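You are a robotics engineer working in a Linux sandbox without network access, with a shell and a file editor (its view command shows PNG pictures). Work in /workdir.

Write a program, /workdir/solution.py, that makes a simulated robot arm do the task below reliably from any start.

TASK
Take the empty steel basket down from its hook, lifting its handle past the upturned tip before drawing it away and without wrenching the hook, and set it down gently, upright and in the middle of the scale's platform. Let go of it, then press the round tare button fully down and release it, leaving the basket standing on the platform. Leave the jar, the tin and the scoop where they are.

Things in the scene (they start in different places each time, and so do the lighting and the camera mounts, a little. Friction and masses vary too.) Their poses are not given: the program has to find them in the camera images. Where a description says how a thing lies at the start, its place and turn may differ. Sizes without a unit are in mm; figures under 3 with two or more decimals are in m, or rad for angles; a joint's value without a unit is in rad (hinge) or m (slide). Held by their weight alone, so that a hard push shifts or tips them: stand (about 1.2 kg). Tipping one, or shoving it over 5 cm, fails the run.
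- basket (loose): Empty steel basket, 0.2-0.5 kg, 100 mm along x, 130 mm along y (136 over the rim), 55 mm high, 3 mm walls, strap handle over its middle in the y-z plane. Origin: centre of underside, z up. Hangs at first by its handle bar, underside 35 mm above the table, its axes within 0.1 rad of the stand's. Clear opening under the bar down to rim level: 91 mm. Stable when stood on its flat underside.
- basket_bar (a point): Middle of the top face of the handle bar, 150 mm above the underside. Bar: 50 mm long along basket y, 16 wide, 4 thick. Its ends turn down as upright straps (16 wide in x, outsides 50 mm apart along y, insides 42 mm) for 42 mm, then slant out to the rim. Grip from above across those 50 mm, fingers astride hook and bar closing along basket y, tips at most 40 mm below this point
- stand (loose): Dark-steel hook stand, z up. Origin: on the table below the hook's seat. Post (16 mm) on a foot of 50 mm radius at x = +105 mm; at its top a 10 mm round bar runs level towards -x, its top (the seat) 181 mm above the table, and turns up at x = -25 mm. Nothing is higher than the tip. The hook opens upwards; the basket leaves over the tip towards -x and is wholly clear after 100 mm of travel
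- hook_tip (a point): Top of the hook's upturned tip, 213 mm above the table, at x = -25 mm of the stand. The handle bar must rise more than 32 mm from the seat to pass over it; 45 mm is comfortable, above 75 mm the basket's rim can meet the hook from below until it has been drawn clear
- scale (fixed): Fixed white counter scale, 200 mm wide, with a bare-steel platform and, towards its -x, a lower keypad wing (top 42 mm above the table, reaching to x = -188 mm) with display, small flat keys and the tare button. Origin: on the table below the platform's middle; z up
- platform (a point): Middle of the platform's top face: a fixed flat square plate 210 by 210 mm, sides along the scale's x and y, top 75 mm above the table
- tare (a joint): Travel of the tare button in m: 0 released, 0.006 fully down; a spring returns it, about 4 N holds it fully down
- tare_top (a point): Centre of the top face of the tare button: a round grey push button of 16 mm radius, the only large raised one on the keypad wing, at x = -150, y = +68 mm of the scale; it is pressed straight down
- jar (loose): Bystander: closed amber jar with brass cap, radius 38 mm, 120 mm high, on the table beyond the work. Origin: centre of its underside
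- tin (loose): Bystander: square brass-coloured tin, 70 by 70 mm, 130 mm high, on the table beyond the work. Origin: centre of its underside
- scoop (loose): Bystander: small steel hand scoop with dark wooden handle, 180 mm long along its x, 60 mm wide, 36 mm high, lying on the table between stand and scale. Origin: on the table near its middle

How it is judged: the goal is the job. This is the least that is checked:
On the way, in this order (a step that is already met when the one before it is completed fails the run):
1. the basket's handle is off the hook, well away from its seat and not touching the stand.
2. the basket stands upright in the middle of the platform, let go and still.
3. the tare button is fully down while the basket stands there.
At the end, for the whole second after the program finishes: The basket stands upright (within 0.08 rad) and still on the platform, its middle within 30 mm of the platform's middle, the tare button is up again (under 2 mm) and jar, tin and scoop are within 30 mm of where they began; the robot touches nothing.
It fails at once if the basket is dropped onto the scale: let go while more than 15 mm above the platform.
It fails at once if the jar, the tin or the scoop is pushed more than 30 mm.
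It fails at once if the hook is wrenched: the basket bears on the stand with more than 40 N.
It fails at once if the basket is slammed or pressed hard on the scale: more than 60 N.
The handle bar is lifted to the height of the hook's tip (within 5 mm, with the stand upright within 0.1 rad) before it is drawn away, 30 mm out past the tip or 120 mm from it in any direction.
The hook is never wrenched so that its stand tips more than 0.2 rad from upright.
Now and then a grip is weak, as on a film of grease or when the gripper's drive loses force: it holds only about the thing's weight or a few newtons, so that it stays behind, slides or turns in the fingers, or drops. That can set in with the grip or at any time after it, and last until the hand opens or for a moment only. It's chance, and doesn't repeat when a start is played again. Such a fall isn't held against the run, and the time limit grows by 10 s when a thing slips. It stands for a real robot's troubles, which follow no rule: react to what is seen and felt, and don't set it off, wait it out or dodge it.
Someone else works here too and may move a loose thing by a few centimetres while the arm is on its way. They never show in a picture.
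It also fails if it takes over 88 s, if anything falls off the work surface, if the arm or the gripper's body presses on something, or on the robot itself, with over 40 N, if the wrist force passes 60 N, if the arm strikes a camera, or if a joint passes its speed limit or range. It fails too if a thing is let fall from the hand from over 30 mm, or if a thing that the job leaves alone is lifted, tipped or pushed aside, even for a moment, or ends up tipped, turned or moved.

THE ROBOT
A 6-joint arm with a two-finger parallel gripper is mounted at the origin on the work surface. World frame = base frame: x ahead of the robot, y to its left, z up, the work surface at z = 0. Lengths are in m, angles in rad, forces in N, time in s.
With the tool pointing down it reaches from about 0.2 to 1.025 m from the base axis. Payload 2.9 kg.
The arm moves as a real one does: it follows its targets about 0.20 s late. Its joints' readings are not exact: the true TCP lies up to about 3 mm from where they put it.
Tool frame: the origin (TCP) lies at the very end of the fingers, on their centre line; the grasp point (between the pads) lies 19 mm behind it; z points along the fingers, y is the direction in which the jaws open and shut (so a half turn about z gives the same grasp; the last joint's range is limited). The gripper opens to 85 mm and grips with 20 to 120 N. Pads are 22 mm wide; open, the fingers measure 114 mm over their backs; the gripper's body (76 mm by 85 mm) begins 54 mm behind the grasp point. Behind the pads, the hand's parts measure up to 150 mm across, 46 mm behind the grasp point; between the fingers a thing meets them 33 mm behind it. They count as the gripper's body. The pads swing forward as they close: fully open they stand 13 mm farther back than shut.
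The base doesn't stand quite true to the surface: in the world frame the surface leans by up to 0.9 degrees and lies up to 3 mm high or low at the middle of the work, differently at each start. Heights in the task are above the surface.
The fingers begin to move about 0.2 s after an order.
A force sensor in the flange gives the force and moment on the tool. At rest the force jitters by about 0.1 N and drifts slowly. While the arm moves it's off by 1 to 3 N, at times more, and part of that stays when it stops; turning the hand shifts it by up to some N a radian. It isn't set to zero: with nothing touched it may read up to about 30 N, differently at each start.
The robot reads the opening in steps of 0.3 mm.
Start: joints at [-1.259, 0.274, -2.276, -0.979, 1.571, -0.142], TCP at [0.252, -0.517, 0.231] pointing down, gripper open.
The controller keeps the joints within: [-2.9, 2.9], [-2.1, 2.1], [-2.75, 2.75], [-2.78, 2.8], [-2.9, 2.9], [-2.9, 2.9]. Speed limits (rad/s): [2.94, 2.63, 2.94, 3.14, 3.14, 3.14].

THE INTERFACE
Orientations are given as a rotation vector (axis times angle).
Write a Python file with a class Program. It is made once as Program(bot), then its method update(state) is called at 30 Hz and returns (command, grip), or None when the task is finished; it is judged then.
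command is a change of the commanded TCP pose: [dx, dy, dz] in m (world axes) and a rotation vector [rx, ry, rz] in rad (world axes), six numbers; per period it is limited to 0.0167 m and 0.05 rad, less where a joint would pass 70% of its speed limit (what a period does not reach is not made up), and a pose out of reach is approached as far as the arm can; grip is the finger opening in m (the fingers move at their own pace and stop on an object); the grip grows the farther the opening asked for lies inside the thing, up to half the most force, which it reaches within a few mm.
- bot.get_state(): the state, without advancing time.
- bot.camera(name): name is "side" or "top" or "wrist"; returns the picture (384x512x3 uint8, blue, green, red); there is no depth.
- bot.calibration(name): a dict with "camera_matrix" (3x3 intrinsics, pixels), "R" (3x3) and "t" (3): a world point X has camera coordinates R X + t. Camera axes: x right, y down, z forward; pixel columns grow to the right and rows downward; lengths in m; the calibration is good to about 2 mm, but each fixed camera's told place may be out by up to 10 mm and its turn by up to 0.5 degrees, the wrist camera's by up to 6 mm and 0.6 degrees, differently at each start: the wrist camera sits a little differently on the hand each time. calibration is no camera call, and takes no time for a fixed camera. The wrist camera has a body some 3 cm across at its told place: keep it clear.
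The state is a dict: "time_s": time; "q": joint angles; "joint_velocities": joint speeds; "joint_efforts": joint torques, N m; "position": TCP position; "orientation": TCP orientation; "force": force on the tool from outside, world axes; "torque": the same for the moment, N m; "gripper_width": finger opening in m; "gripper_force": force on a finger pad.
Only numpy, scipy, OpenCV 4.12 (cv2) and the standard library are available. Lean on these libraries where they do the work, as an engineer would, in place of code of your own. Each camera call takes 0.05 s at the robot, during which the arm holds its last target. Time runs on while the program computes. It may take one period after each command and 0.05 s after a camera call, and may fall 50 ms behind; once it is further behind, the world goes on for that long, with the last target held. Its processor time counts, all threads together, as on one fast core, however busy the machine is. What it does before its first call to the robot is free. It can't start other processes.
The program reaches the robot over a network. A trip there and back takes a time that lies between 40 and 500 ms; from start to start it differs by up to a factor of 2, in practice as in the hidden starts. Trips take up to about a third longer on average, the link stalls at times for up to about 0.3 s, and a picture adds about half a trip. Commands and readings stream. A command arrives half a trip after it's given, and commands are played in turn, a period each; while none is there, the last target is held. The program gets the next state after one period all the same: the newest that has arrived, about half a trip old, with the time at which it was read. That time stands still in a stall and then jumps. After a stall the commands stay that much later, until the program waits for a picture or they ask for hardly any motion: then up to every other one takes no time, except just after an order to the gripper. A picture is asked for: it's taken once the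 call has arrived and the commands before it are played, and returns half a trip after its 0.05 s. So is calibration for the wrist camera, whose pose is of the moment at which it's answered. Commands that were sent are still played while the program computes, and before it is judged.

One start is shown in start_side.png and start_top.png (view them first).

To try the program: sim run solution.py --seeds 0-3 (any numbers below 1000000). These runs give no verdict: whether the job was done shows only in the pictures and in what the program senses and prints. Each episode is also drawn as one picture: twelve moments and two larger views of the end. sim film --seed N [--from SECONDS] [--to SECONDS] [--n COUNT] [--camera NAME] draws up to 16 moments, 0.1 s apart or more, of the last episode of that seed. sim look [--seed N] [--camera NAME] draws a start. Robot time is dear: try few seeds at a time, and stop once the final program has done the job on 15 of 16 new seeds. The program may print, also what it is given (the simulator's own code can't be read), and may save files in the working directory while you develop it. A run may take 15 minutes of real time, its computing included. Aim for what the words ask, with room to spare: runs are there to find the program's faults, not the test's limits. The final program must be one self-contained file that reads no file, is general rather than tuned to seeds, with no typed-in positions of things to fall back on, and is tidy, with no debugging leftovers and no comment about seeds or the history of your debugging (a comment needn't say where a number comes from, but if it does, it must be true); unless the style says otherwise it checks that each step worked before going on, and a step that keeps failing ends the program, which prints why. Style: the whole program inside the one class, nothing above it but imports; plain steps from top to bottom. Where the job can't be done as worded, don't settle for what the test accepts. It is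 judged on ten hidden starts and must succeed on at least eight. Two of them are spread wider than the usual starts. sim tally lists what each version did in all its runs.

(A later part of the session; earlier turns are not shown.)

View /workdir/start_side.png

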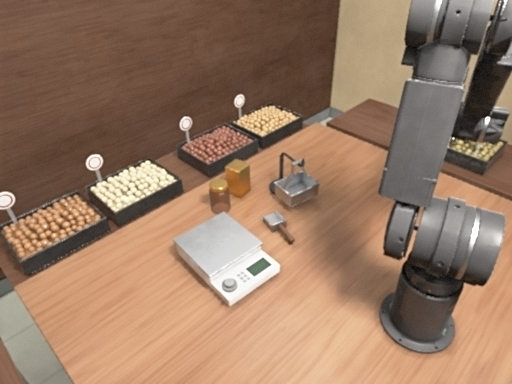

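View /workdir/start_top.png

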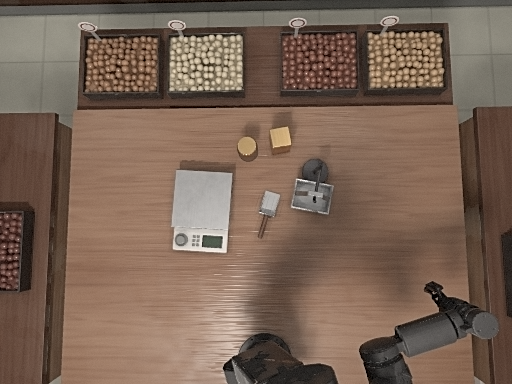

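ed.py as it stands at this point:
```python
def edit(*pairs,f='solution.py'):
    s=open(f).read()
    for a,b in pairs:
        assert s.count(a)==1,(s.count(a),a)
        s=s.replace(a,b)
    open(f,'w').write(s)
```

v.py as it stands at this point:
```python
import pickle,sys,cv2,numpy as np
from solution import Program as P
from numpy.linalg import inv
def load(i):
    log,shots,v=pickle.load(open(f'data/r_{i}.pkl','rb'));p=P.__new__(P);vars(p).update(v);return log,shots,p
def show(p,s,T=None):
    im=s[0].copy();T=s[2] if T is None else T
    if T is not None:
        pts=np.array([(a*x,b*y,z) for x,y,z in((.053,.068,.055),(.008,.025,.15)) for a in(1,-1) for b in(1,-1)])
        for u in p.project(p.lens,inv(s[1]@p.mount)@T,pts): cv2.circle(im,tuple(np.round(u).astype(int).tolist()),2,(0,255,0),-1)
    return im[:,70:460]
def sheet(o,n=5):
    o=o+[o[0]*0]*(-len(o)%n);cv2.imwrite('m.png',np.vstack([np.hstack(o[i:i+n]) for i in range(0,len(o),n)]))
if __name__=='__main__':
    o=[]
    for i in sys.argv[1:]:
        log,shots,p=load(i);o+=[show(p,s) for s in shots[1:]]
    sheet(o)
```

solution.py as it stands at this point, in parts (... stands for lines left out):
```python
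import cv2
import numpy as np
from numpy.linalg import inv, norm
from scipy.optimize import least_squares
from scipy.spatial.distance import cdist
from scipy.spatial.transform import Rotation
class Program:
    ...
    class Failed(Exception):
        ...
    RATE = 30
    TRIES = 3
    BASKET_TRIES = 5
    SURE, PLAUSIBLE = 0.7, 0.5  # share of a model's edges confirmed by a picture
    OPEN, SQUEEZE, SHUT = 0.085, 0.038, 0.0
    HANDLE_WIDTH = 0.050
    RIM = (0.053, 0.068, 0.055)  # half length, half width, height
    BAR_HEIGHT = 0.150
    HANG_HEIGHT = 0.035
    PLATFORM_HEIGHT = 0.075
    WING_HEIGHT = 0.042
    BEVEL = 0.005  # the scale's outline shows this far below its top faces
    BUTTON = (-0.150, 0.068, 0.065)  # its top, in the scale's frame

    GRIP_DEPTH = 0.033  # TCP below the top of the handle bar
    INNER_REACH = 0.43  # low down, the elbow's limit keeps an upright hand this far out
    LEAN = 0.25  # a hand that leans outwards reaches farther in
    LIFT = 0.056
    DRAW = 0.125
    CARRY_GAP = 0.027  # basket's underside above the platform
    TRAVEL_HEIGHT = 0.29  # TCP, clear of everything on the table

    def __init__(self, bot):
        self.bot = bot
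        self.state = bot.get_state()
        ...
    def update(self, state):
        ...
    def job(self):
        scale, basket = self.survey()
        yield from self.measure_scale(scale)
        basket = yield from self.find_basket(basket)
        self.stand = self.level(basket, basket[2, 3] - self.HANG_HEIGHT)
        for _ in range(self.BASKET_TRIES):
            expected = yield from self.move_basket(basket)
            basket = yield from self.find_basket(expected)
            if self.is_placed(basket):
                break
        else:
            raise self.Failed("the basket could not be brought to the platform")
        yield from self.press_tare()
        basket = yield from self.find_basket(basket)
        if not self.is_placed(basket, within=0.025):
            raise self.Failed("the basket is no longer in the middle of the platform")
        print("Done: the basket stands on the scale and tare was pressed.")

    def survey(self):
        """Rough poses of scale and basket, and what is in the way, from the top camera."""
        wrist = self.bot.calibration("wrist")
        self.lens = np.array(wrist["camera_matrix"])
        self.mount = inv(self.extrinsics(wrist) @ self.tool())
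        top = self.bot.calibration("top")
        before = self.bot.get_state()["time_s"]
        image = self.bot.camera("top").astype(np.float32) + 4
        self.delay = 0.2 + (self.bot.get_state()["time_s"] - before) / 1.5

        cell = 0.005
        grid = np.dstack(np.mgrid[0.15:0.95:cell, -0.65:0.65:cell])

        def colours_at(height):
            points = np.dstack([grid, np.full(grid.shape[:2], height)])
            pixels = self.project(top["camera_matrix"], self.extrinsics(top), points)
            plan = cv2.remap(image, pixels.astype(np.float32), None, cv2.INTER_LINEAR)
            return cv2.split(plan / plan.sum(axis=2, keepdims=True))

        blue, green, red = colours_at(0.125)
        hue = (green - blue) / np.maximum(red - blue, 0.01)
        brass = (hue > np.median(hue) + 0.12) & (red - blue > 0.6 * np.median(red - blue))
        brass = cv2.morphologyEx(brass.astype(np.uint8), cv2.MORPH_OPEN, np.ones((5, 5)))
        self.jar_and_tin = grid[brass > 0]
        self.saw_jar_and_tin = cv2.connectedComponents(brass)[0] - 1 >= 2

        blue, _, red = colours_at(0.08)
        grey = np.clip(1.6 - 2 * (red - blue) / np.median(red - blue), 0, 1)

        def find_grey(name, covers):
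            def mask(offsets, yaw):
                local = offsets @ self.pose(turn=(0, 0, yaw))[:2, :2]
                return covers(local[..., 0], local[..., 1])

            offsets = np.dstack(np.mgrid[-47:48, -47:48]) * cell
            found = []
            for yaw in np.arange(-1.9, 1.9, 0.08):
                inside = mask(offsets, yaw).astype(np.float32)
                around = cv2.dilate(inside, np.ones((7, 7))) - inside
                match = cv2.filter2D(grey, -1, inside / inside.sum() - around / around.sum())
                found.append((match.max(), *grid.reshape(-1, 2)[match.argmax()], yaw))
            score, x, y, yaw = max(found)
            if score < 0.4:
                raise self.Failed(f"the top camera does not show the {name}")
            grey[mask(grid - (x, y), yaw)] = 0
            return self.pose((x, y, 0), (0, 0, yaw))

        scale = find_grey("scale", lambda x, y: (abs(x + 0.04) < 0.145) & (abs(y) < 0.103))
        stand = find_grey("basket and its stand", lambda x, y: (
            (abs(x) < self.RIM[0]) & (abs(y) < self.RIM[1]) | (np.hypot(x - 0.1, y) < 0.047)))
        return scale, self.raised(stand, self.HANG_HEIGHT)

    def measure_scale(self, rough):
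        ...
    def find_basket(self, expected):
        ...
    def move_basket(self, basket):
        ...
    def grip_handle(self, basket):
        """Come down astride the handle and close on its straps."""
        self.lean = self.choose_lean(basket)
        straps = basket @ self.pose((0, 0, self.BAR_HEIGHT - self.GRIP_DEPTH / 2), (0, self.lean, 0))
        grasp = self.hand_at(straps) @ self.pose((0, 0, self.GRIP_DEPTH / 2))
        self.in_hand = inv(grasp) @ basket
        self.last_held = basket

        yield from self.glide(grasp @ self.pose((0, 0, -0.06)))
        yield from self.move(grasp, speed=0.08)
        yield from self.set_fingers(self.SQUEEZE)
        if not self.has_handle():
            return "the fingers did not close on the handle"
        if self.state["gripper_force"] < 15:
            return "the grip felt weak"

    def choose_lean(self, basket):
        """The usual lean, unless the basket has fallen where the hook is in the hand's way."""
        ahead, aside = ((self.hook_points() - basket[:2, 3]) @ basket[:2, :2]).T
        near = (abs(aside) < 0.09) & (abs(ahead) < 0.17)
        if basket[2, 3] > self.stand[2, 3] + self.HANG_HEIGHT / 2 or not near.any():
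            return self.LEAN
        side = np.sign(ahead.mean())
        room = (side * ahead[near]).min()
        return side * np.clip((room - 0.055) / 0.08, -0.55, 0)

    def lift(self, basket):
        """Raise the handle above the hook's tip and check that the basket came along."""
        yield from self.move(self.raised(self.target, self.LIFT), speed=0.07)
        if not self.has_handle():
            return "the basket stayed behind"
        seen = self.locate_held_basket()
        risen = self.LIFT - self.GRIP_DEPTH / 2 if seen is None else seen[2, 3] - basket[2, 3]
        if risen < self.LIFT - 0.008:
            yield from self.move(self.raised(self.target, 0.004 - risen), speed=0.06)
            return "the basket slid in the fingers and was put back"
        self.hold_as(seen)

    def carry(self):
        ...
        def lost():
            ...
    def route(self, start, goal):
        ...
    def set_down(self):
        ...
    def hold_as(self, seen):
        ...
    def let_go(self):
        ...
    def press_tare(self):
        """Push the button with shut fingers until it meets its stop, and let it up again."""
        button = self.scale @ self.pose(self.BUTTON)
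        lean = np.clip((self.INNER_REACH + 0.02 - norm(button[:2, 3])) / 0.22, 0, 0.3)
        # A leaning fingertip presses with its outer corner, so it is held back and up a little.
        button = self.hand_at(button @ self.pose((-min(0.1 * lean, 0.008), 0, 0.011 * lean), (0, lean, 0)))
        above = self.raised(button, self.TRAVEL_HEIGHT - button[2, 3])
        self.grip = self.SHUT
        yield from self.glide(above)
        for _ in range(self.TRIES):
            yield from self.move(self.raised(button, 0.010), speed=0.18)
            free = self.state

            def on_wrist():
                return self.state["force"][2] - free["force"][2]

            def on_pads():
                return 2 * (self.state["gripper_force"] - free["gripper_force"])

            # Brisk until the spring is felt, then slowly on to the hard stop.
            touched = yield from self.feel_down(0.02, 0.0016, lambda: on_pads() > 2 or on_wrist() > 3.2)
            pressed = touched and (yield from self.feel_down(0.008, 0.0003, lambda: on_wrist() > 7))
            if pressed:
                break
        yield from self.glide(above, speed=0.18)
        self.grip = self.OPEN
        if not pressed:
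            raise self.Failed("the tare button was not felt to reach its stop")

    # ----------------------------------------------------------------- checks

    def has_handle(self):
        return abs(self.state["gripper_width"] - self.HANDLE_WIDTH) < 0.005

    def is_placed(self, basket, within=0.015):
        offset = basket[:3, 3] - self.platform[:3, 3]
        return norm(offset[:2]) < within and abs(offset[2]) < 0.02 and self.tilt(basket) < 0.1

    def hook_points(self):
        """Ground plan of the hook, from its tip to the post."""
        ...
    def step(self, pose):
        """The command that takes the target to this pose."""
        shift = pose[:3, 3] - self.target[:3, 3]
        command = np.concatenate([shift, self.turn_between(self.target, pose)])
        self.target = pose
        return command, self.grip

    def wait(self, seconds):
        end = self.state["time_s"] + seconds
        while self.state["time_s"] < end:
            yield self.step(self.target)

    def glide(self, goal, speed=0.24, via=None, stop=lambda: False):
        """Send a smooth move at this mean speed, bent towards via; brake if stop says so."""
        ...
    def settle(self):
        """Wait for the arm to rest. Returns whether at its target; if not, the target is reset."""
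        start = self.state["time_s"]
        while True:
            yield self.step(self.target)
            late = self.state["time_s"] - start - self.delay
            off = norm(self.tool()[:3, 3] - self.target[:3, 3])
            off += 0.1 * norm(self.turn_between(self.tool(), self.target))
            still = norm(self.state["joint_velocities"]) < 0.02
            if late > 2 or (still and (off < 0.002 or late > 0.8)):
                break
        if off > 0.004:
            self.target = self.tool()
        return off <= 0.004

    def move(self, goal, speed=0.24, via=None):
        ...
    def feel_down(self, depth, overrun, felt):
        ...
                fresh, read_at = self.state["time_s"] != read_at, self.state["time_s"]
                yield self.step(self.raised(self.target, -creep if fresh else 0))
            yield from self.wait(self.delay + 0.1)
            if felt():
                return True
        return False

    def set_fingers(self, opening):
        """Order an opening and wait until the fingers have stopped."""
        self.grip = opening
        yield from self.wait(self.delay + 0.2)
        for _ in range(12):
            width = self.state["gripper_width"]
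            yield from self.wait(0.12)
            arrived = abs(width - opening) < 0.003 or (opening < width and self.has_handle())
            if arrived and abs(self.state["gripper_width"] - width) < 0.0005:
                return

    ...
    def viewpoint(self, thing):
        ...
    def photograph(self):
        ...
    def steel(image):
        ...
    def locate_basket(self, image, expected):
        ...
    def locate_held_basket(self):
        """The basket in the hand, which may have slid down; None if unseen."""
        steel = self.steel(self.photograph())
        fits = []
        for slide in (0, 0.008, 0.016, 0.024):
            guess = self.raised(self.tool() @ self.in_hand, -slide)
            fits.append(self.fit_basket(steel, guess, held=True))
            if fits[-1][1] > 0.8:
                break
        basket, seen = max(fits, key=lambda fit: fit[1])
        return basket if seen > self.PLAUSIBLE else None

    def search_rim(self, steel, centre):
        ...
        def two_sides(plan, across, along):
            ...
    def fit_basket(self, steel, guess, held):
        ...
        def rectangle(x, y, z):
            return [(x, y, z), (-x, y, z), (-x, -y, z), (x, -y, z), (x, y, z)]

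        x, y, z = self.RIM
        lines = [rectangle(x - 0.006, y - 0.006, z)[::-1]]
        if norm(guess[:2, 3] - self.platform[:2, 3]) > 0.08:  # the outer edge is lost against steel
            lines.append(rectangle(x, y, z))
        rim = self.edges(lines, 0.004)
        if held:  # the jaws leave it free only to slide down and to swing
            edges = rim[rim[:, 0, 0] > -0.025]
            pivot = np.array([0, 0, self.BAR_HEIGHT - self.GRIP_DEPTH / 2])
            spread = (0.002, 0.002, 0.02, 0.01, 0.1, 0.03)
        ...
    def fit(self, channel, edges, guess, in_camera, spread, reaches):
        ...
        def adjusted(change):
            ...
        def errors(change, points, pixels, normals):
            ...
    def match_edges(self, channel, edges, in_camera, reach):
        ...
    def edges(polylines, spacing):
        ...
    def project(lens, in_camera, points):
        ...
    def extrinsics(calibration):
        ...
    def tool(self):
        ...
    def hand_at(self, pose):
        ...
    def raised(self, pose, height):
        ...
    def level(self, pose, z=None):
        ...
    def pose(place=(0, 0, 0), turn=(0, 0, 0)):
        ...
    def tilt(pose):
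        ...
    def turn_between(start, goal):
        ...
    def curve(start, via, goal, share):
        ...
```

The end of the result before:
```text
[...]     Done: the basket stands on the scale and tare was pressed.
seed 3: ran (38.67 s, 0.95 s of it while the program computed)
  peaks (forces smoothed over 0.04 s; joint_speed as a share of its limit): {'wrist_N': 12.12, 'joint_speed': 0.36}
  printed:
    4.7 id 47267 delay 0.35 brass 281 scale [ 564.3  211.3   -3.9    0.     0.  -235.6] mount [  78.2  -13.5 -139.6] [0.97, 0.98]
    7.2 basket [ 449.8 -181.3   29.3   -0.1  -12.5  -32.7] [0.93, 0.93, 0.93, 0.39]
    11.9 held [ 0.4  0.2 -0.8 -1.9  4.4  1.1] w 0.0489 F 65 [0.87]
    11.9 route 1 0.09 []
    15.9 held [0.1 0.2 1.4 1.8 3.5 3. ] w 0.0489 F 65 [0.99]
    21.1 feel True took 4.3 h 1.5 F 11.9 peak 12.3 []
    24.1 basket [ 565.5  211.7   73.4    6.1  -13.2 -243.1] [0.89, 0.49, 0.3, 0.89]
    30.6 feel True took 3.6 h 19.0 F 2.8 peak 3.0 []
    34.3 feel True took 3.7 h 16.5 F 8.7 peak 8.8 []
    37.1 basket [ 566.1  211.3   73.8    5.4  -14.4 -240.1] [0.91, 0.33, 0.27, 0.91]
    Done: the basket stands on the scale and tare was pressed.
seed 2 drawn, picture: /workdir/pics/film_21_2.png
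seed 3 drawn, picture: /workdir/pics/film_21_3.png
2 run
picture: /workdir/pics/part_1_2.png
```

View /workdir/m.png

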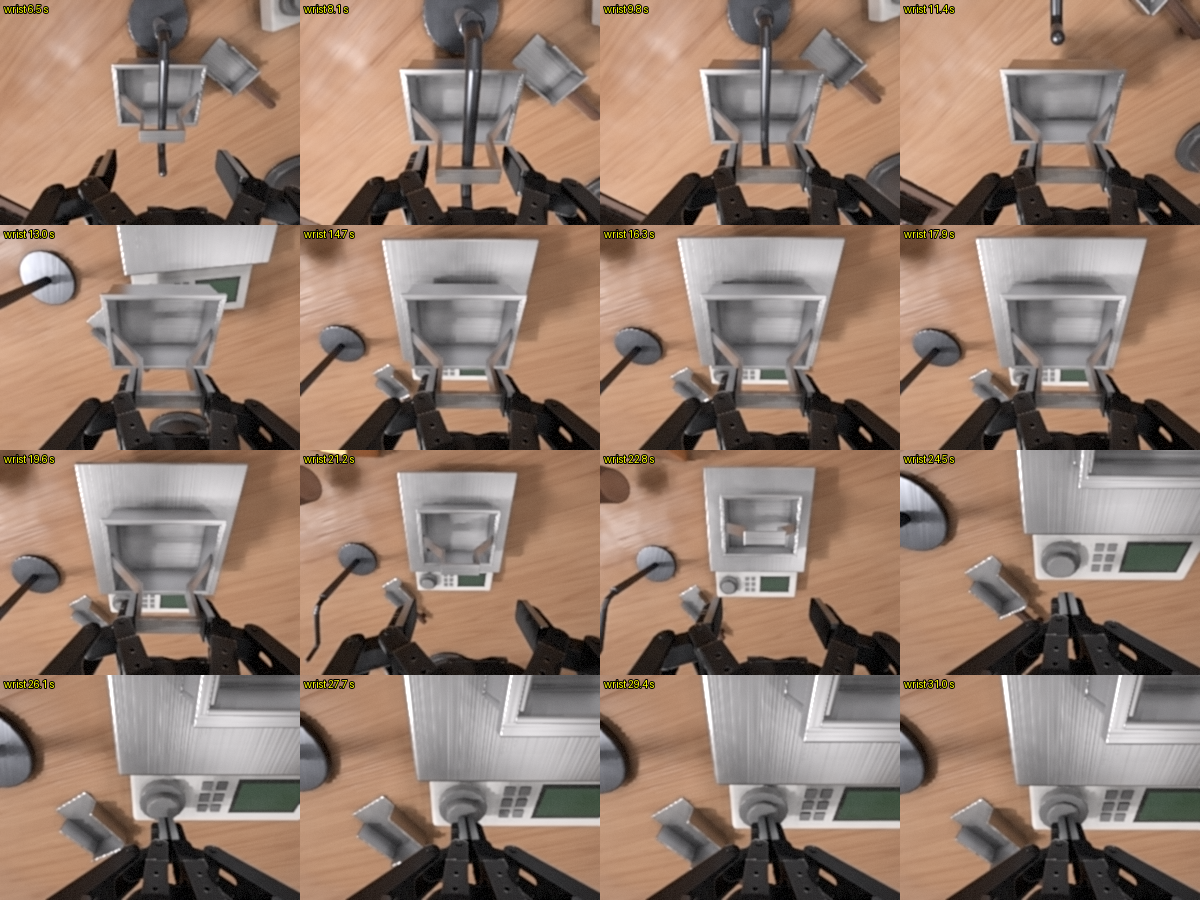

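```bash
cd /workdir; python3 - <<'E'
from ed import edit
edit(
('''        yield from self.glide(grasp @ self.pose((0, 0, -0.06)))
''','''        yield from self.move(grasp @ self.pose((0, 0, -0.065)))
        now, seen = self.fit_basket(self.steel(self.photograph()), basket, held=False)
        if seen < self.PLAUSIBLE or norm((now - basket) @ (0, 0, self.BAR_HEIGHT, 1)) > 0.007:
            return "the basket was no longer where it had been seen"
'''),
('''        self.stand = self.level(basket, basket[2, 3] - self.HANG_HEIGHT)
        for _ in range(self.BASKET_TRIES):
''','''        for _ in range(self.BASKET_TRIES):
            if self.is_hanging(basket):
                self.stand = self.level(basket, basket[2, 3] - self.HANG_HEIGHT)
'''),
('''        scale, basket = self.survey()''','''        scale, self.stand = self.survey()'''),
('''self.measure_scale(scale)
        basket = yield from self.find_basket(basket)''','''self.measure_scale(scale)
        basket = yield from self.find_basket(self.raised(self.stand, self.HANG_HEIGHT))'''),
('return scale, self.raised(stand, self.HANG_HEIGHT)','return scale, stand'),
('Rough poses of scale and basket','Rough poses of scale and stand'),
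('if basket[2, 3] > self.stand[2, 3] + self.HANG_HEIGHT / 2 or','if self.is_hanging(basket) or'),
('''    def is_placed(''','''    def is_hanging(self, basket):
        offset = basket[:3, 3] - self.stand[:3, 3]
        return norm(offset[:2]) < 0.12 and abs(offset[2] - self.HANG_HEIGHT) < 0.02 and self.tilt(basket) < 0.2

    def is_placed('''))
E
cat solution.py tail.py > dev.py; sim run dev.py --seeds 7-14 | grep -v drawn
```

```text
seed 7: ran (36.28 s, 0.92 s of it while the program computed)
  peaks (forces smoothed over 0.04 s; joint_speed as a share of its limit): {'wrist_N': 18.42, 'joint_speed': 0.4}
  printed:
    4.7 id 28007 delay 0.32 brass 325 scale [595.9 261.4   1.6   0.    0.  234.6] mount [  78.9  -11.9 -140.7] [0.95, 0.98]
    7.0 basket [ 679.5 -174.    35.4    4.9   -0.3 -157.5] [0.96, 0.96, 0.96, 0.3]
    12.1 held [-0.4  0.9 -1.8 -0.1  3.6  4. ] w 0.0489 F 64 [0.91, 0.95]
    12.1 route 1 0.0 []
    15.7 held [0.2 0.1 0.9 3.6 6.5 1.6] w 0.0489 F 64 [1.0]
    19.7 feel True took 3.2 h 3.4 F 9.3 peak 9.8 []
    22.6 basket [597.1 261.2  80.2   5.7  -4.7 234.1] [0.97, 0.38, 0.26, 0.96]
    28.3 feel True took 2.8 h 21.3 F 2.5 peak 2.8 []
    32.1 feel True took 3.7 h 18.5 F 8.9 peak 8.9 []
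    34.7 basket [598.  261.5  80.1   6.4  -9.5 235.3] [0.99, 0.36, 0.31, 0.98]
    Done: the basket stands on the scale and tare was pressed.
seed 8: ran (38.02 s, 0.97 s of it while the program computed)
  peaks (forces smoothed over 0.04 s; joint_speed as a share of its limit): {'wrist_N': 16.43, 'joint_speed': 0.4}
  printed:
    3.3 id 2187 delay 0.33 brass 316 scale [ 611.9 -237.7    0.     0.     0.   -75.9] mount [  79.9  -11.7 -140.8] [0.95, 1.0]
    6.2 basket [556.4 298.1  35.9  -4.6   0.1 206.3] [0.89, 0.89, 0.89, 0.47]
    11.6 held [-1.  -0.  -2.4 -3.5  4.7  2.2] w 0.0489 F 65 [0.8, 0.76, 0.76, 0.76, 0.27]
    11.6 route 1 0.0 []
    15.8 held [  1.5  -1.7  -0.  -63.2  -4.2  -4. ] w 0.0489 F 64 [0.93]
    21.0 feel True took 4.4 h 0.5 F 9.3 peak 9.7 []
    24.0 basket [ 612.7 -238.9   76.7   -8.3    1.2  -81.2] [0.85, 0.41, 0.23, 0.85]
    30.3 feel True took 3.3 h 19.7 F 2.6 peak 2.7 []
    33.7 feel True took 3.4 h 17.2 F 8.6 peak 8.7 []
    36.4 basket [ 613.4 -239.5   77.4   -8.7    0.8  -81.9] [0.84, 0.41, 0.27, 0.83]
    Done: the basket stands on the scale and tare was pressed.
seed 9: ran (37.15 s, 0.97 s of it while the program computed)
  peaks (forces smoothed over 0.04 s; joint_speed as a share of its limit): {'wrist_N': 24.94, 'joint_speed': 0.4}
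  printed:
    4.7 id 51939 delay 0.33 brass 273 scale [614.1 214.2  -1.1   0.    0.  298.3] mount [  78.9  -15.7 -141. ] [0.92, 1.0]
    6.6 basket [620.7 -85.6  36.2 -11.3  -1.8 -28.8] [0.91, 0.24, 0.92, 0.24]
    11.7 held [-1.8  1.  -2.3  2.6  6.6 -0.4] w 0.0489 F 64 [0.85, 0.9]
    11.7 route 1 0.03 []
    15.0 held [ 0.9  0.4  0.6  0.4  2.1 -0.6] w 0.0489 F 64 [0.91]
    20.3 feel True took 4.5 h -0.1 F 11.6 peak 11.9 []
    23.2 basket [616.3 214.1  75.8  -9.6  -0.4 299.4] [0.99, 0.36, 0.31, 0.99]
    29.4 feel True took 3.2 h 20.0 F 2.6 peak 2.9 []
    32.9 feel True took 3.5 h 17.3 F 9.2 peak 9.3 []
    35.5 basket [617.2 214.3  76.1  -7.9  -2.6 299.1] [0.98, 0.36, 0.39, 0.98]
    Done: the basket stands on the scale and tare was pressed.
seed 10: ran (35.68 s, 0.97 s of it while the program computed)
  peaks (forces smoothed over 0.04 s; joint_speed as a share of its limit): {'wrist_N': 21.38, 'joint_speed': 0.42}
  printed:
    3.1 id 33828 delay 0.31 brass 295 scale [ 590.9 -258.6   -0.1    0.     0.   240.2] mount [  82.4   -9.4 -144.8] [0.98, 1.0]
    5.6 basket [ 650.9  162.7   37.6    3.2    2.8 -185.3] [0.9, 0.9, 0.91, 0.5]
    10.6 held [-0.9  1.2 -2.1 24.5  3.2 -6.5] w 0.0489 F 64 [0.82, 0.79, 0.79, 0.79, 0.39]
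    10.6 route 1 0.03 []
    14.4 held [ 1.1 -0.6  0.4  7.3  0.8 10.2] w 0.0489 F 64 [1.0]
    19.2 feel True took 4.1 h 0.5 F 12.3 peak 12.1 []
    22.1 basket [ 592.  -261.    77.     3.9    4.9  248.4] [0.98, 0.34, 0.37, 0.98]
    27.7 feel True took 2.7 h 21.7 F 2.6 peak 3.0 []
    31.3 feel True took 3.6 h 18.8 F 9.3 peak 9.5 []
    34.1 basket [ 592.7 -261.2   76.9    3.3    4.8  246.6] [1.0, 0.39, 0.31, 1.0]
    Done: the basket stands on the scale and tare was pressed.
seed 11: ran (36.52 s, 0.97 s of it while the program computed)
  peaks (forces smoothed over 0.04 s; joint_speed as a share of its limit): {'wrist_N': 19.15, 'joint_speed': 0.5}
  printed:
    3.2 id 78157 delay 0.32 brass 270 scale [ 568.4 -195.7   -2.9    0.     0.  -245.2] mount [  83.3  -15.4 -143.9] [0.95, 1.0]
    5.7 basket [ 570.8  192.7   32.2   -6.   -12.7 -750.6] [0.21, 0.81, 0.93, 0.43]
    10.7 held [-0.9  0.2 -2.4 -2.1  1.7  5.1] w 0.0489 F 64 [0.86, 0.83]
    10.7 route 1 0.21 []
    15.1 held [ 0.3  0.4 -0.2 -5.7 -9.5 -9.2] w 0.0489 F 64 [0.82]
    19.7 feel True took 3.8 h 1.6 F 11.8 peak 12.3 []
    22.6 basket [ 568.4 -197.4   74.5  -14.2   -8.1 -253.6] [0.95, 0.38, 0.25, 0.95]
    28.9 feel True took 3.4 h 18.5 F 2.7 peak 3.2 []
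    32.3 feel True took 3.3 h 16.0 F 9.3 peak 9.2 []
    34.9 basket [ 568.1 -197.5   74.4  -14.2   -5.  -250.4] [0.95, 0.36, 0.37, 0.95]
    Done: the basket stands on the scale and tare was pressed.
seed 12: ran (39.49 s, 0.99 s of it while the program computed)
  peaks (forces smoothed over 0.04 s; joint_speed as a share of its limit): {'wrist_N': 18.35, 'joint_speed': 0.37}
  printed:
    4.8 id 41523 delay 0.32 brass 261 scale [ 575.4  268.4   -0.     0.     0.  -267.8] mount [  76.8  -13.  -138.6] [0.97, 1.0]
    7.5 basket [ 659.1 -226.6   39.5   -6.3   -9.1   -9.2] [0.91, 0.9, 0.9, 0.26]
    12.5 held [  3.3   0.1  -6.1  -2.2 -15.1  -2. ] w 0.0489 F 70 [0.81, 0.78, 0.77, 0.78, 0.61]
    12.5 route 1 0.03 []
    16.6 held [-1.6  0.7  1.5  2.1  8.1 -6.5] w 0.0489 F 70 [0.94]
    22.2 feel True took 4.8 h -1.1 F 10.8 peak 11.0 []
    25.1 basket [ 576.3  269.    75.7   -0.7  -15.6 -267.9] [0.98, 0.34, 0.34, 0.99]
    31.9 feel True took 4.0 h 15.9 F 2.6 peak 2.7 []
    35.2 feel True took 3.3 h 13.3 F 13.5 peak 13.2 []
    37.9 basket [ 576.3  268.8   75.5   -1.3  -14.6 -267.8] [0.98, 0.36, 0.35, 0.98]
    Done: the basket stands on the scale and tare was pressed.
seed 13: ran (36.43 s, 0.92 s of it while the program computed)
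  peaks (forces smoothed over 0.04 s; joint_speed as a share of its limit): {'wrist_N': 27.18, 'joint_speed': 0.35}
  printed:
    4.8 id 25628 delay 0.31 brass 320 scale [ 613.8  258.6    1.6    0.     0.  -344.1] mount [  79.   -16.2 -139.3] [0.97, 0.99]
    6.7 basket [ 599.6  -79.2   36.2   -8.1   -2.2 -379.1] [0.53, 0.48, 0.89, 0.47]
    12.0 held [-1.8  0.9 -2.8  2.7 -1.  -0.8] w 0.0489 F 63 [0.82, 0.82]
    12.0 route 1 0.0 []
    15.1 held [ 1.9  1.6  1.5 39.2 -6.4  2.4] w 0.0489 F 63 [0.81]
    20.2 feel True took 4.4 h -0.5 F 11.7 peak 11.7 []
    23.1 basket [ 615.9  257.8   78.3   -4.2   -6.7 -345.6] [0.88, 0.4, 0.33, 0.88]
    28.9 feel True took 3.0 h 20.1 F 3.6 peak 3.3 []
    32.2 feel True took 3.3 h 17.6 F 13.7 peak 14.5 []
    34.9 basket [ 615.9  257.5   78.2   -7.8   -5.2 -344. ] [0.9, 0.41, 0.35, 0.9]
    Done: the basket stands on the scale and tare was pressed.
seed 14: ran (40.92 s, 0.91 s of it while the program computed)
  peaks (forces smoothed over 0.04 s; joint_speed as a share of its limit): {'wrist_N': 13.59, 'joint_speed': 0.4}
  printed:
    6.0 id 64611 delay 0.32 brass 312 scale [610.1 220.6  -2.    0.    0.  155.3] mount [  81.5  -14.7 -141.3] [0.69, 1.0, 0.94, 1.0]
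    9.0 basket [ 522.3 -343.3   36.4   -5.5   -5.2  452.9] [0.91, 0.5, 0.91, 0.22]
    14.1 held [-0.1  0.6 -1.   4.8  5.8 -1.1] w 0.0489 F 65 [0.81, 0.94]
    14.1 route 1 0.21 []
    19.1 held [-0.2  0.   1.2  0.3  9.5 -3.1] w 0.0489 F 65 [0.93]
    23.8 feel True took 3.8 h 1.6 F 10.2 peak 10.1 []
    26.7 basket [611.4 220.5  75.6  -5.5  -8.7 157.5] [0.9, 0.29, 0.35, 0.91]
    33.1 feel True took 3.5 h 18.4 F 2.5 peak 2.7 []
    36.6 feel True took 3.6 h 15.8 F 8.5 peak 9.0 []
    39.3 basket [612.2 220.6  75.6  -5.9 -11.1 156.1] [0.9, 0.31, 0.23, 0.9]
    Done: the basket stands on the scale and tare was pressed.
8 run
```

```bash
cd /workdir; python3 - <<'E'
from v import *
np.set_printoptions(precision=1,suppress=True,linewidth=170)
for i in (28007,2187,51939,33828,78157,41523,25628,64611):
    L,s,p=load(i);k=np.argmax(L[:,9]>5);f0=L[k-45,5:8];F=np.linalg.norm(L[:,5:8]-f0,axis=1)
    print(i,'grip t',L[k,0].round(1),'before',F[k-45:k-3].max().round(1),'grip',F[k-3:k+60].max().round(1),'draw',F[k+60:k+90].max().round(1),'max',F[k:].max().round(1),L[k+F[k:].argmax(),0].round(1))
    if i in(41523,25628): M=L[k-12:k+50:4];print(np.c_[M[:,0],M[:,1:5]*1000,M[:,5:8]-f0,M[:,8]*1000,M[:,9]])
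    if i==25628: j=k+F[k:].argmax();M=L[j-20:j+20:4];print(np.c_[M[:,0],M[:,1:5]*1000,M[:,5:8]-f0,M[:,8]*1000,M[:,9]])
L,s,p=load(41523);o=[show(p,x) for x in s[:4]];L,s,p=load(64611);o+=[show(p,x) for x in s[:4]];sheet(o,4)
E
```

View /workdir/m.png

```text
28007 grip t 10.5 before 1.5 grip 22.7 draw 4.0 max 22.7 11.1
2187 grip t 9.9 before 1.9 grip 16.9 draw 4.1 max 16.9 10.6
51939 grip t 10.1 before 1.3 grip 28.3 draw 5.2 max 28.3 10.8
33828 grip t 9.0 before 1.4 grip 24.9 draw 4.6 max 24.9 9.6
78157 grip t 9.1 before 1.5 grip 22.8 draw 4.0 max 22.8 9.7
41523 grip t 10.9 before 1.4 grip 4.8 draw 4.0 max 17.8 35.4
[[  10.5  654.4 -226.3  158.1  156.9    0.1    0.4   -0.5   85.     0. ]
 [  10.7  654.2 -226.2  157.9  156.9    0.4    0.5   -0.7   84.4    0. ]
 [  10.8  654.2 -226.2  157.9  156.9    0.1    0.2   -0.4   67.     0. ]
 [  10.9  654.3 -226.3  158.   156.9    1.1    0.6    3.4   48.9   64.5]
 [  11.1  654.3 -226.3  158.   156.9    0.8    1.     2.5   48.9   64.7]
 [  11.2  654.3 -226.3  157.9  157.9    0.5   -0.1   -0.9   49.6   17.1]
 [  11.3  654.1 -226.3  157.3  165.1    0.2   -0.7    0.7   49.9   12.4]
 [  11.5  654.1 -226.2  157.1  177.7    0.1   -0.7    0.6   49.9   12.4]
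 [  11.6  651.2 -224.9  155.7  192.2    0.9    0.1   -0.9   49.9   12.5]
 [  11.7  649.  -224.   164.7  204.7   -1.3    0.9   -4.6   48.9   69.3]
 [  11.9  652.8 -225.6  185.2  212.     0.5    0.5   -3.5   48.9   69.5]
 [  12.   654.5 -226.4  201.5  212.9    0.5   -0.3   -2.9   48.9   69.5]
 [  12.1  654.3 -226.3  210.1  212.9    0.1    0.1   -2.7   48.9   69.5]
 [  12.3  654.1 -226.2  212.5  212.9    0.2    0.2   -3.2   48.9   69.5]
 [  12.6  653.8 -226.1  212.5  212.9   -0.2    0.2   -3.9   48.9   69.5]
 [  12.8  653.9 -226.1  212.8  212.9   -0.     0.2   -3.4   48.9   69.5]]
25628 grip t 10.4 before 1.5 grip 30.6 draw 6.5 max 30.6 11.0
[[ 10.  596.2 -78.  154.7 153.7   0.5  -0.1  -0.8  85.    0. ]
 [ 10.1 596.1 -78.  154.6 153.7   0.4   0.3  -0.7  85.    0. ]
 [ 10.2 596.1 -77.9 154.6 153.7   0.4   0.2  -0.6  69.2   0. ]
 [ 10.4 596.2 -77.2 154.6 153.7  -0.1   1.2   5.7  49.9   5.5]
 [ 10.5 596.4 -77.  154.7 153.7   0.3  -0.9   3.1  48.9  63. ]
 [ 10.7 596.4 -77.  154.5 153.9  -4.8   0.1  19.   48.9  64.4]
 [ 10.8 596.6 -77.1 154.5 159.5  -3.8  -0.5  16.8  48.9  64.5]
 [ 10.9 596.6 -77.1 154.5 171.   -3.8  -0.4  17.   48.9  64.5]
 [ 11.1 594.8 -76.6 153.9 185.4  -4.1   1.   20.6  48.9  65.1]
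 [ 11.2 589.7 -75.2 157.8 198.8  -0.3  -0.2  -7.1  48.9  62.7]
 [ 11.3 593.  -76.1 176.2 207.6   0.4  -0.   -5.1  48.9  62.7]
 [ 11.4 596.5 -77.  195.6 209.7   0.5   0.3  -4.6  48.9  62.6]
 [ 11.6 596.6 -77.1 206.1 209.7   0.2   0.   -4.9  48.9  62.6]
 [ 11.7 596.2 -77.  209.2 209.7   0.2   0.2  -4.9  48.9  62.6]
 [ 12.  595.8 -76.8 209.1 209.7   0.3  -0.1  -5.6  48.9  62.6]
 [ 12.1 595.9 -76.9 209.3 209.7   0.   -0.4  -6.   48.9  62.6]]
[[ 10.3 596.2 -77.4 154.6 153.7   0.2   0.2  -0.8  54.7   0. ]
 [ 10.5 596.4 -77.1 154.7 153.7   0.5  -0.9   2.5  48.9  63. ]
 [ 10.6 596.4 -77.  154.5 153.7  -3.3  -0.2  14.7  48.9  64. ]
 [ 10.8 596.6 -77.1 154.5 157.5  -3.8  -0.5  16.9  48.9  64.5]
 [ 10.9 596.6 -77.1 154.5 167.7  -4.1  -0.2  16.4  48.9  64.5]
 [ 11.  595.9 -76.9 154.2 181.7  -6.8   1.   29.8  48.9  65.6]
 [ 11.2 590.4 -75.3 155.6 195.7   0.8   0.1  -6.5  48.9  62.6]
 [ 11.3 591.7 -75.7 170.7 206.    0.8   0.7  -5.5  48.9  62.7]
 [ 11.4 596.  -76.9 191.5 209.7   1.   -0.8  -4.2  48.9  62.6]
 [ 11.6 596.7 -77.1 204.3 209.7  -0.2  -0.1  -4.9  48.9  62.6]]
64611 grip t 12.4 before 1.3 grip 16.1 draw 5.2 max 16.1 13.0
```

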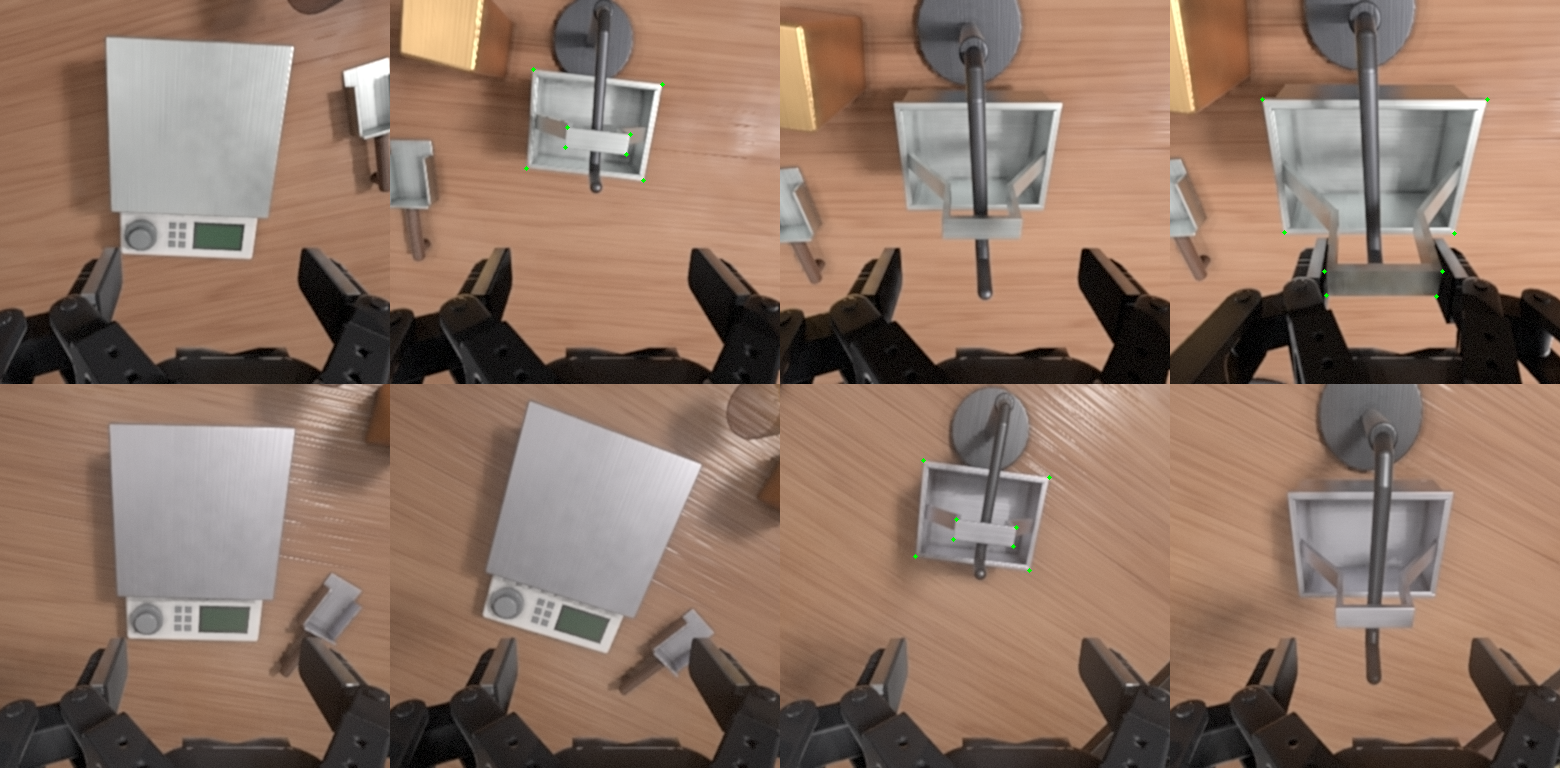

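```bash
cd /workdir; python3 - <<'E'
from ed import edit
edit(
('''        yield from self.move(grasp, speed=0.08)
        yield from self.set_fingers(self.SQUEEZE)
''','''        # The hand is already rising as the pads swing shut, so they do not bear down on the hook.
        yield from self.move(self.raised(grasp, -0.004), speed=0.08)
        yield from self.wait(0.45, rise=self.EASE)
        yield from self.set_fingers(self.SQUEEZE, rise=self.EASE)
'''),
('''    LIFT = 0.056
''','''    EASE = 0.008  # speed at which the hand starts to rise from a hard contact
    LIFT = 0.056
'''),
('self.move(self.raised(self.target, self.LIFT), speed=0.07)','self.move(self.raised(basket, self.LIFT) @ inv(self.in_hand), speed=0.05)'),
('self.LIFT - 0.008','self.LIFT - 0.009'),
('''    def wait(self, seconds):
''','''    def wait(self, seconds, rise=0.0):
        """Let time pass, holding still or rising at the given speed."""
'''),
('''< end:
            yield self.step(self.target)
''','''< end:
            yield self.step(self.raised(self.target, rise / self.RATE))
'''),
('def set_fingers(self, opening):','def set_fingers(self, opening, rise=0.0):'),
('self.wait(self.delay + 0.2)','self.wait(self.delay + 0.2, rise)'),
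('self.wait(0.12)','self.wait(0.12, rise)'),
('''            if pressed:
''','''            yield from self.wait(0.6, rise=self.EASE)
            if pressed:
'''),
('(0.002, 0.002, 0.02, 0.01, 0.1, 0.03)','(0.002, 0.002, 0.02, 0.0, 0.1, 0.03)'),
('fits[-1][1] > 0.8','fits[-1][1] > self.SURE'))
E
cat > f.py <<'E'
from v import *
import glob,os
for f in sorted(glob.glob('data/r_*'),key=os.path.getmtime)[-int(sys.argv[1]):]:
    i=f[7:-4];L,s,p=load(i);k=np.argmax(L[:,9]>5);f0=L[k-45,5:8];F=np.linalg.norm(L[:,5:8]-f0,axis=1)
    h=(L[:,8]>.045)&(L[:,8]<.052)
    print(i,'before',F[k-45:k-3].max().round(1),'grip',F[k-3:k+50].max().round(1),'draw',F[k+50:k+130].max().round(1),'xy wander mm',(np.linalg.norm(L[k:k+50,1:3]-L[k,1:3],axis=1).max()*1000).round(1),'weak frames',(L[h,9]<50).sum())
E
cat solution.py tail.py > dev.py; (sim run dev.py --seeds 13;sim run dev.py --seeds 15-18) | grep -v drawn; python3 f.py 5
```

```text
seed 13: ran (37.68 s, 1.0 s of it while the program computed)
  peaks (forces smoothed over 0.04 s; joint_speed as a share of its limit): {'wrist_N': 23.53, 'joint_speed': 0.35}
  printed:
    4.8 id 25628 delay 0.31 brass 320 scale [ 613.7  258.6    1.6    0.     0.  -344.1] mount [  79.   -16.2 -139.3] [0.97, 1.0]
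    6.8 basket [ 599.6  -79.2   36.3   -8.5   -2.1 -379.3] [0.53, 0.44, 0.9, 0.47]
    12.6 held [ 1.5  0.9 -2.1 -0.  -8.4  0.6] w 0.0489 F 66 [0.83, 0.85]
    12.6 route 1 0.0 []
    15.7 held [ 0.5  0.4  0.8 -0.  -4.8  1.3] w 0.0489 F 66 [0.84]
    20.8 feel True took 4.4 h -0.7 F 11.7 peak 11.5 []
    23.6 basket [ 615.   257.8   78.6   -4.1   -6.2 -347.3] [0.89, 0.4, 0.35, 0.89]
    29.5 feel True took 3.0 h 20.1 F 2.7 peak 2.6 []
    32.8 feel True took 3.3 h 17.6 F 14.4 peak 14.5 []
    36.1 basket [ 615.3  257.5   78.1   -7.7   -6.6 -347.9] [0.92, 0.41, 0.36, 0.92]
    Done: the basket stands on the scale and tare was pressed.
1 run
seed 15: ran (38.0 s, 0.92 s of it while the program computed)
  peaks (forces smoothed over 0.04 s; joint_speed as a share of its limit): {'wrist_N': 17.12, 'joint_speed': 0.42}
  printed:
    3.2 id 22528 delay 0.34 brass 298 scale [ 592.2 -256.8   -7.1    0.     0.  -105.3] mount [  77.9   -8.  -138.8] [0.97, 1.0]
    5.8 basket [ 627.7  188.6   35.4   15.5    2.9 -202.3] [0.91, 0.29, 0.91, 0.45]
    11.6 held [ 2.6  0.3 -0.6 -0.  -1.   0.2] w 0.0489 F 66 [0.82, 0.94]
    11.6 route 1 0.06 []
    15.7 held [  3.3   0.6   3.5  -0.1 -26.9   5.2] w 0.0489 F 66 [0.87]
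    20.4 feel True took 3.9 h 6.2 F 12.5 peak 12.8 []
    23.4 basket [ 588.5 -257.6   71.4   13.4    8.  -110.2] [0.95, 0.3, 0.57, 0.96]
    29.6 feel True took 3.1 h 21.1 F 2.6 peak 2.8 []
    33.1 feel True took 3.5 h 18.5 F 9.6 peak 9.6 []
    36.4 basket [ 588.9 -258.3   71.2   11.6   10.5 -109.6] [0.84, 0.37, 0.56, 0.83]
    Done: the basket stands on the scale and tare was pressed.
seed 16: ran (40.78 s, 0.92 s of it while the program computed)
  peaks (forces smoothed over 0.04 s; joint_speed as a share of its limit): {'wrist_N': 18.03, 'joint_speed': 0.41}
  printed:
    4.7 id 57527 delay 0.34 brass 321 scale [593.5 225.2   2.    0.    0.  257.5] mount [  81.7  -12.4 -139. ] [0.97, 1.0]
    7.1 basket [ 583.3 -231.6   39.4  -11.7    2.7  -59.1] [0.68, 0.29, 0.84, 0.19]
    13.1 held [  3.8   0.2  -0.4  -0.  -19.4   4.7] w 0.0489 F 66 [0.71, 0.75]
    13.1 route 1 0.03 []
    17.0 held [-1.4  0.4  1.4 -0.1 14.8 -8.7] w 0.0489 F 66 [0.91]
    22.6 feel True took 4.8 h -0.5 F 10.3 peak 10.3 []
    25.6 basket [593.5 224.2  78.3  -7.9   2.3 252.8] [0.93, 0.34, 0.24, 0.94]
    32.2 feel True took 3.6 h 18.6 F 3.0 peak 3.0 []
    35.9 feel True took 3.7 h 16.0 F 9.0 peak 9.3 []
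    39.2 basket [594.5 224.3  78.9  -9.2   0.2 255.3] [0.9, 0.34, 0.25, 0.9]
    Done: the basket stands on the scale and tare was pressed.
seed 17: ran (36.28 s, 0.97 s of it while the program computed)
  peaks (forces smoothed over 0.04 s; joint_speed as a share of its limit): {'wrist_N': 17.52, 'joint_speed': 0.48}
  printed:
    3.1 id 130699 delay 0.30 brass 256 scale [ 573.7 -239.6   -1.8    0.     0.    83. ] mount [  75.2  -12.5 -138.5] [0.97, 0.99]
    5.3 basket [538.9 155.9  38.1   5.  -12.  104.4] [0.42, 0.49, 0.82, 0.25]
    11.0 held [ 2.   0.7 -1.6 -0.  -2.7  0.6] w 0.0489 F 66 [0.8, 0.86]
    11.0 route 1 0.03 []
    14.6 held [ 0.1 -0.1  0.4 -0.  -6.7  3.2] w 0.0489 F 66 [0.82]
    19.3 feel True took 3.9 h 0.4 F 10.0 peak 10.2 []
    22.1 basket [ 573.7 -241.5   74.1    0.3   -7.2   80.4] [0.99, 0.54, 0.33, 1.0]
    28.2 feel True took 3.1 h 19.1 F 2.7 peak 2.8 []
    31.5 feel True took 3.3 h 16.5 F 9.4 peak 9.8 []
    34.7 basket [ 574.6 -241.6   74.5    2.5   -7.7   79.3] [1.0, 0.56, 0.29, 1.0]
    Done: the basket stands on the scale and tare was pressed.
seed 18: ran (37.28 s, 0.95 s of it while the program computed)
  peaks (forces smoothed over 0.04 s; joint_speed as a share of its limit): {'wrist_N': 17.12, 'joint_speed': 0.38}
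  printed:
    4.8 id 55720 delay 0.30 brass 273 scale [583.6 248.   -0.3   0.    0.   54.1] mount [  82.   -14.1 -137.8] [0.97, 1.0]
    7.2 basket [ 628.4 -201.9   37.1    1.5  -17.1 -186.7] [0.88, 0.45, 0.87, 0.23]
    12.7 held [  2.2   0.2  -1.7   0.  -12.4  -0.5] w 0.0489 F 67 [0.84, 0.93]
    12.7 route 1 0.0 []
    16.4 held [ -0.2  -0.2   1.1  -0.  -22.4   2.7] w 0.0489 F 67 [1.0]
    20.7 feel True took 3.6 h 1.8 F 12.5 peak 12.5 []
    23.5 basket [584.1 248.   79.4  -0.6 -15.6  55.3] [0.93, 0.34, 0.2, 0.93]
    29.4 feel True took 3.0 h 19.5 F 2.5 peak 2.7 []
    32.5 feel True took 3.1 h 17.1 F 9.0 peak 9.0 []
    35.7 basket [584.3 248.1  79.7  -0.9 -15.   55.5] [0.9, 0.31, 0.36, 0.9]
    Done: the basket stands on the scale and tare was pressed.
4 run
25628 before 1.0 grip 5.1 draw 5.3 xy wander mm 2.7 weak frames 4
130699 before 1.1 grip 5.5 draw 5.6 xy wander mm 2.8 weak frames 5
55720 before 1.4 grip 5.8 draw 6.4 xy wander mm 2.5 weak frames 2
22528 before 1.0 grip 4.6 draw 5.3 xy wander mm 2.6 weak frames 5
57527 before 1.0 grip 3.7 draw 3.6 xy wander mm 2.7 weak frames 5
```

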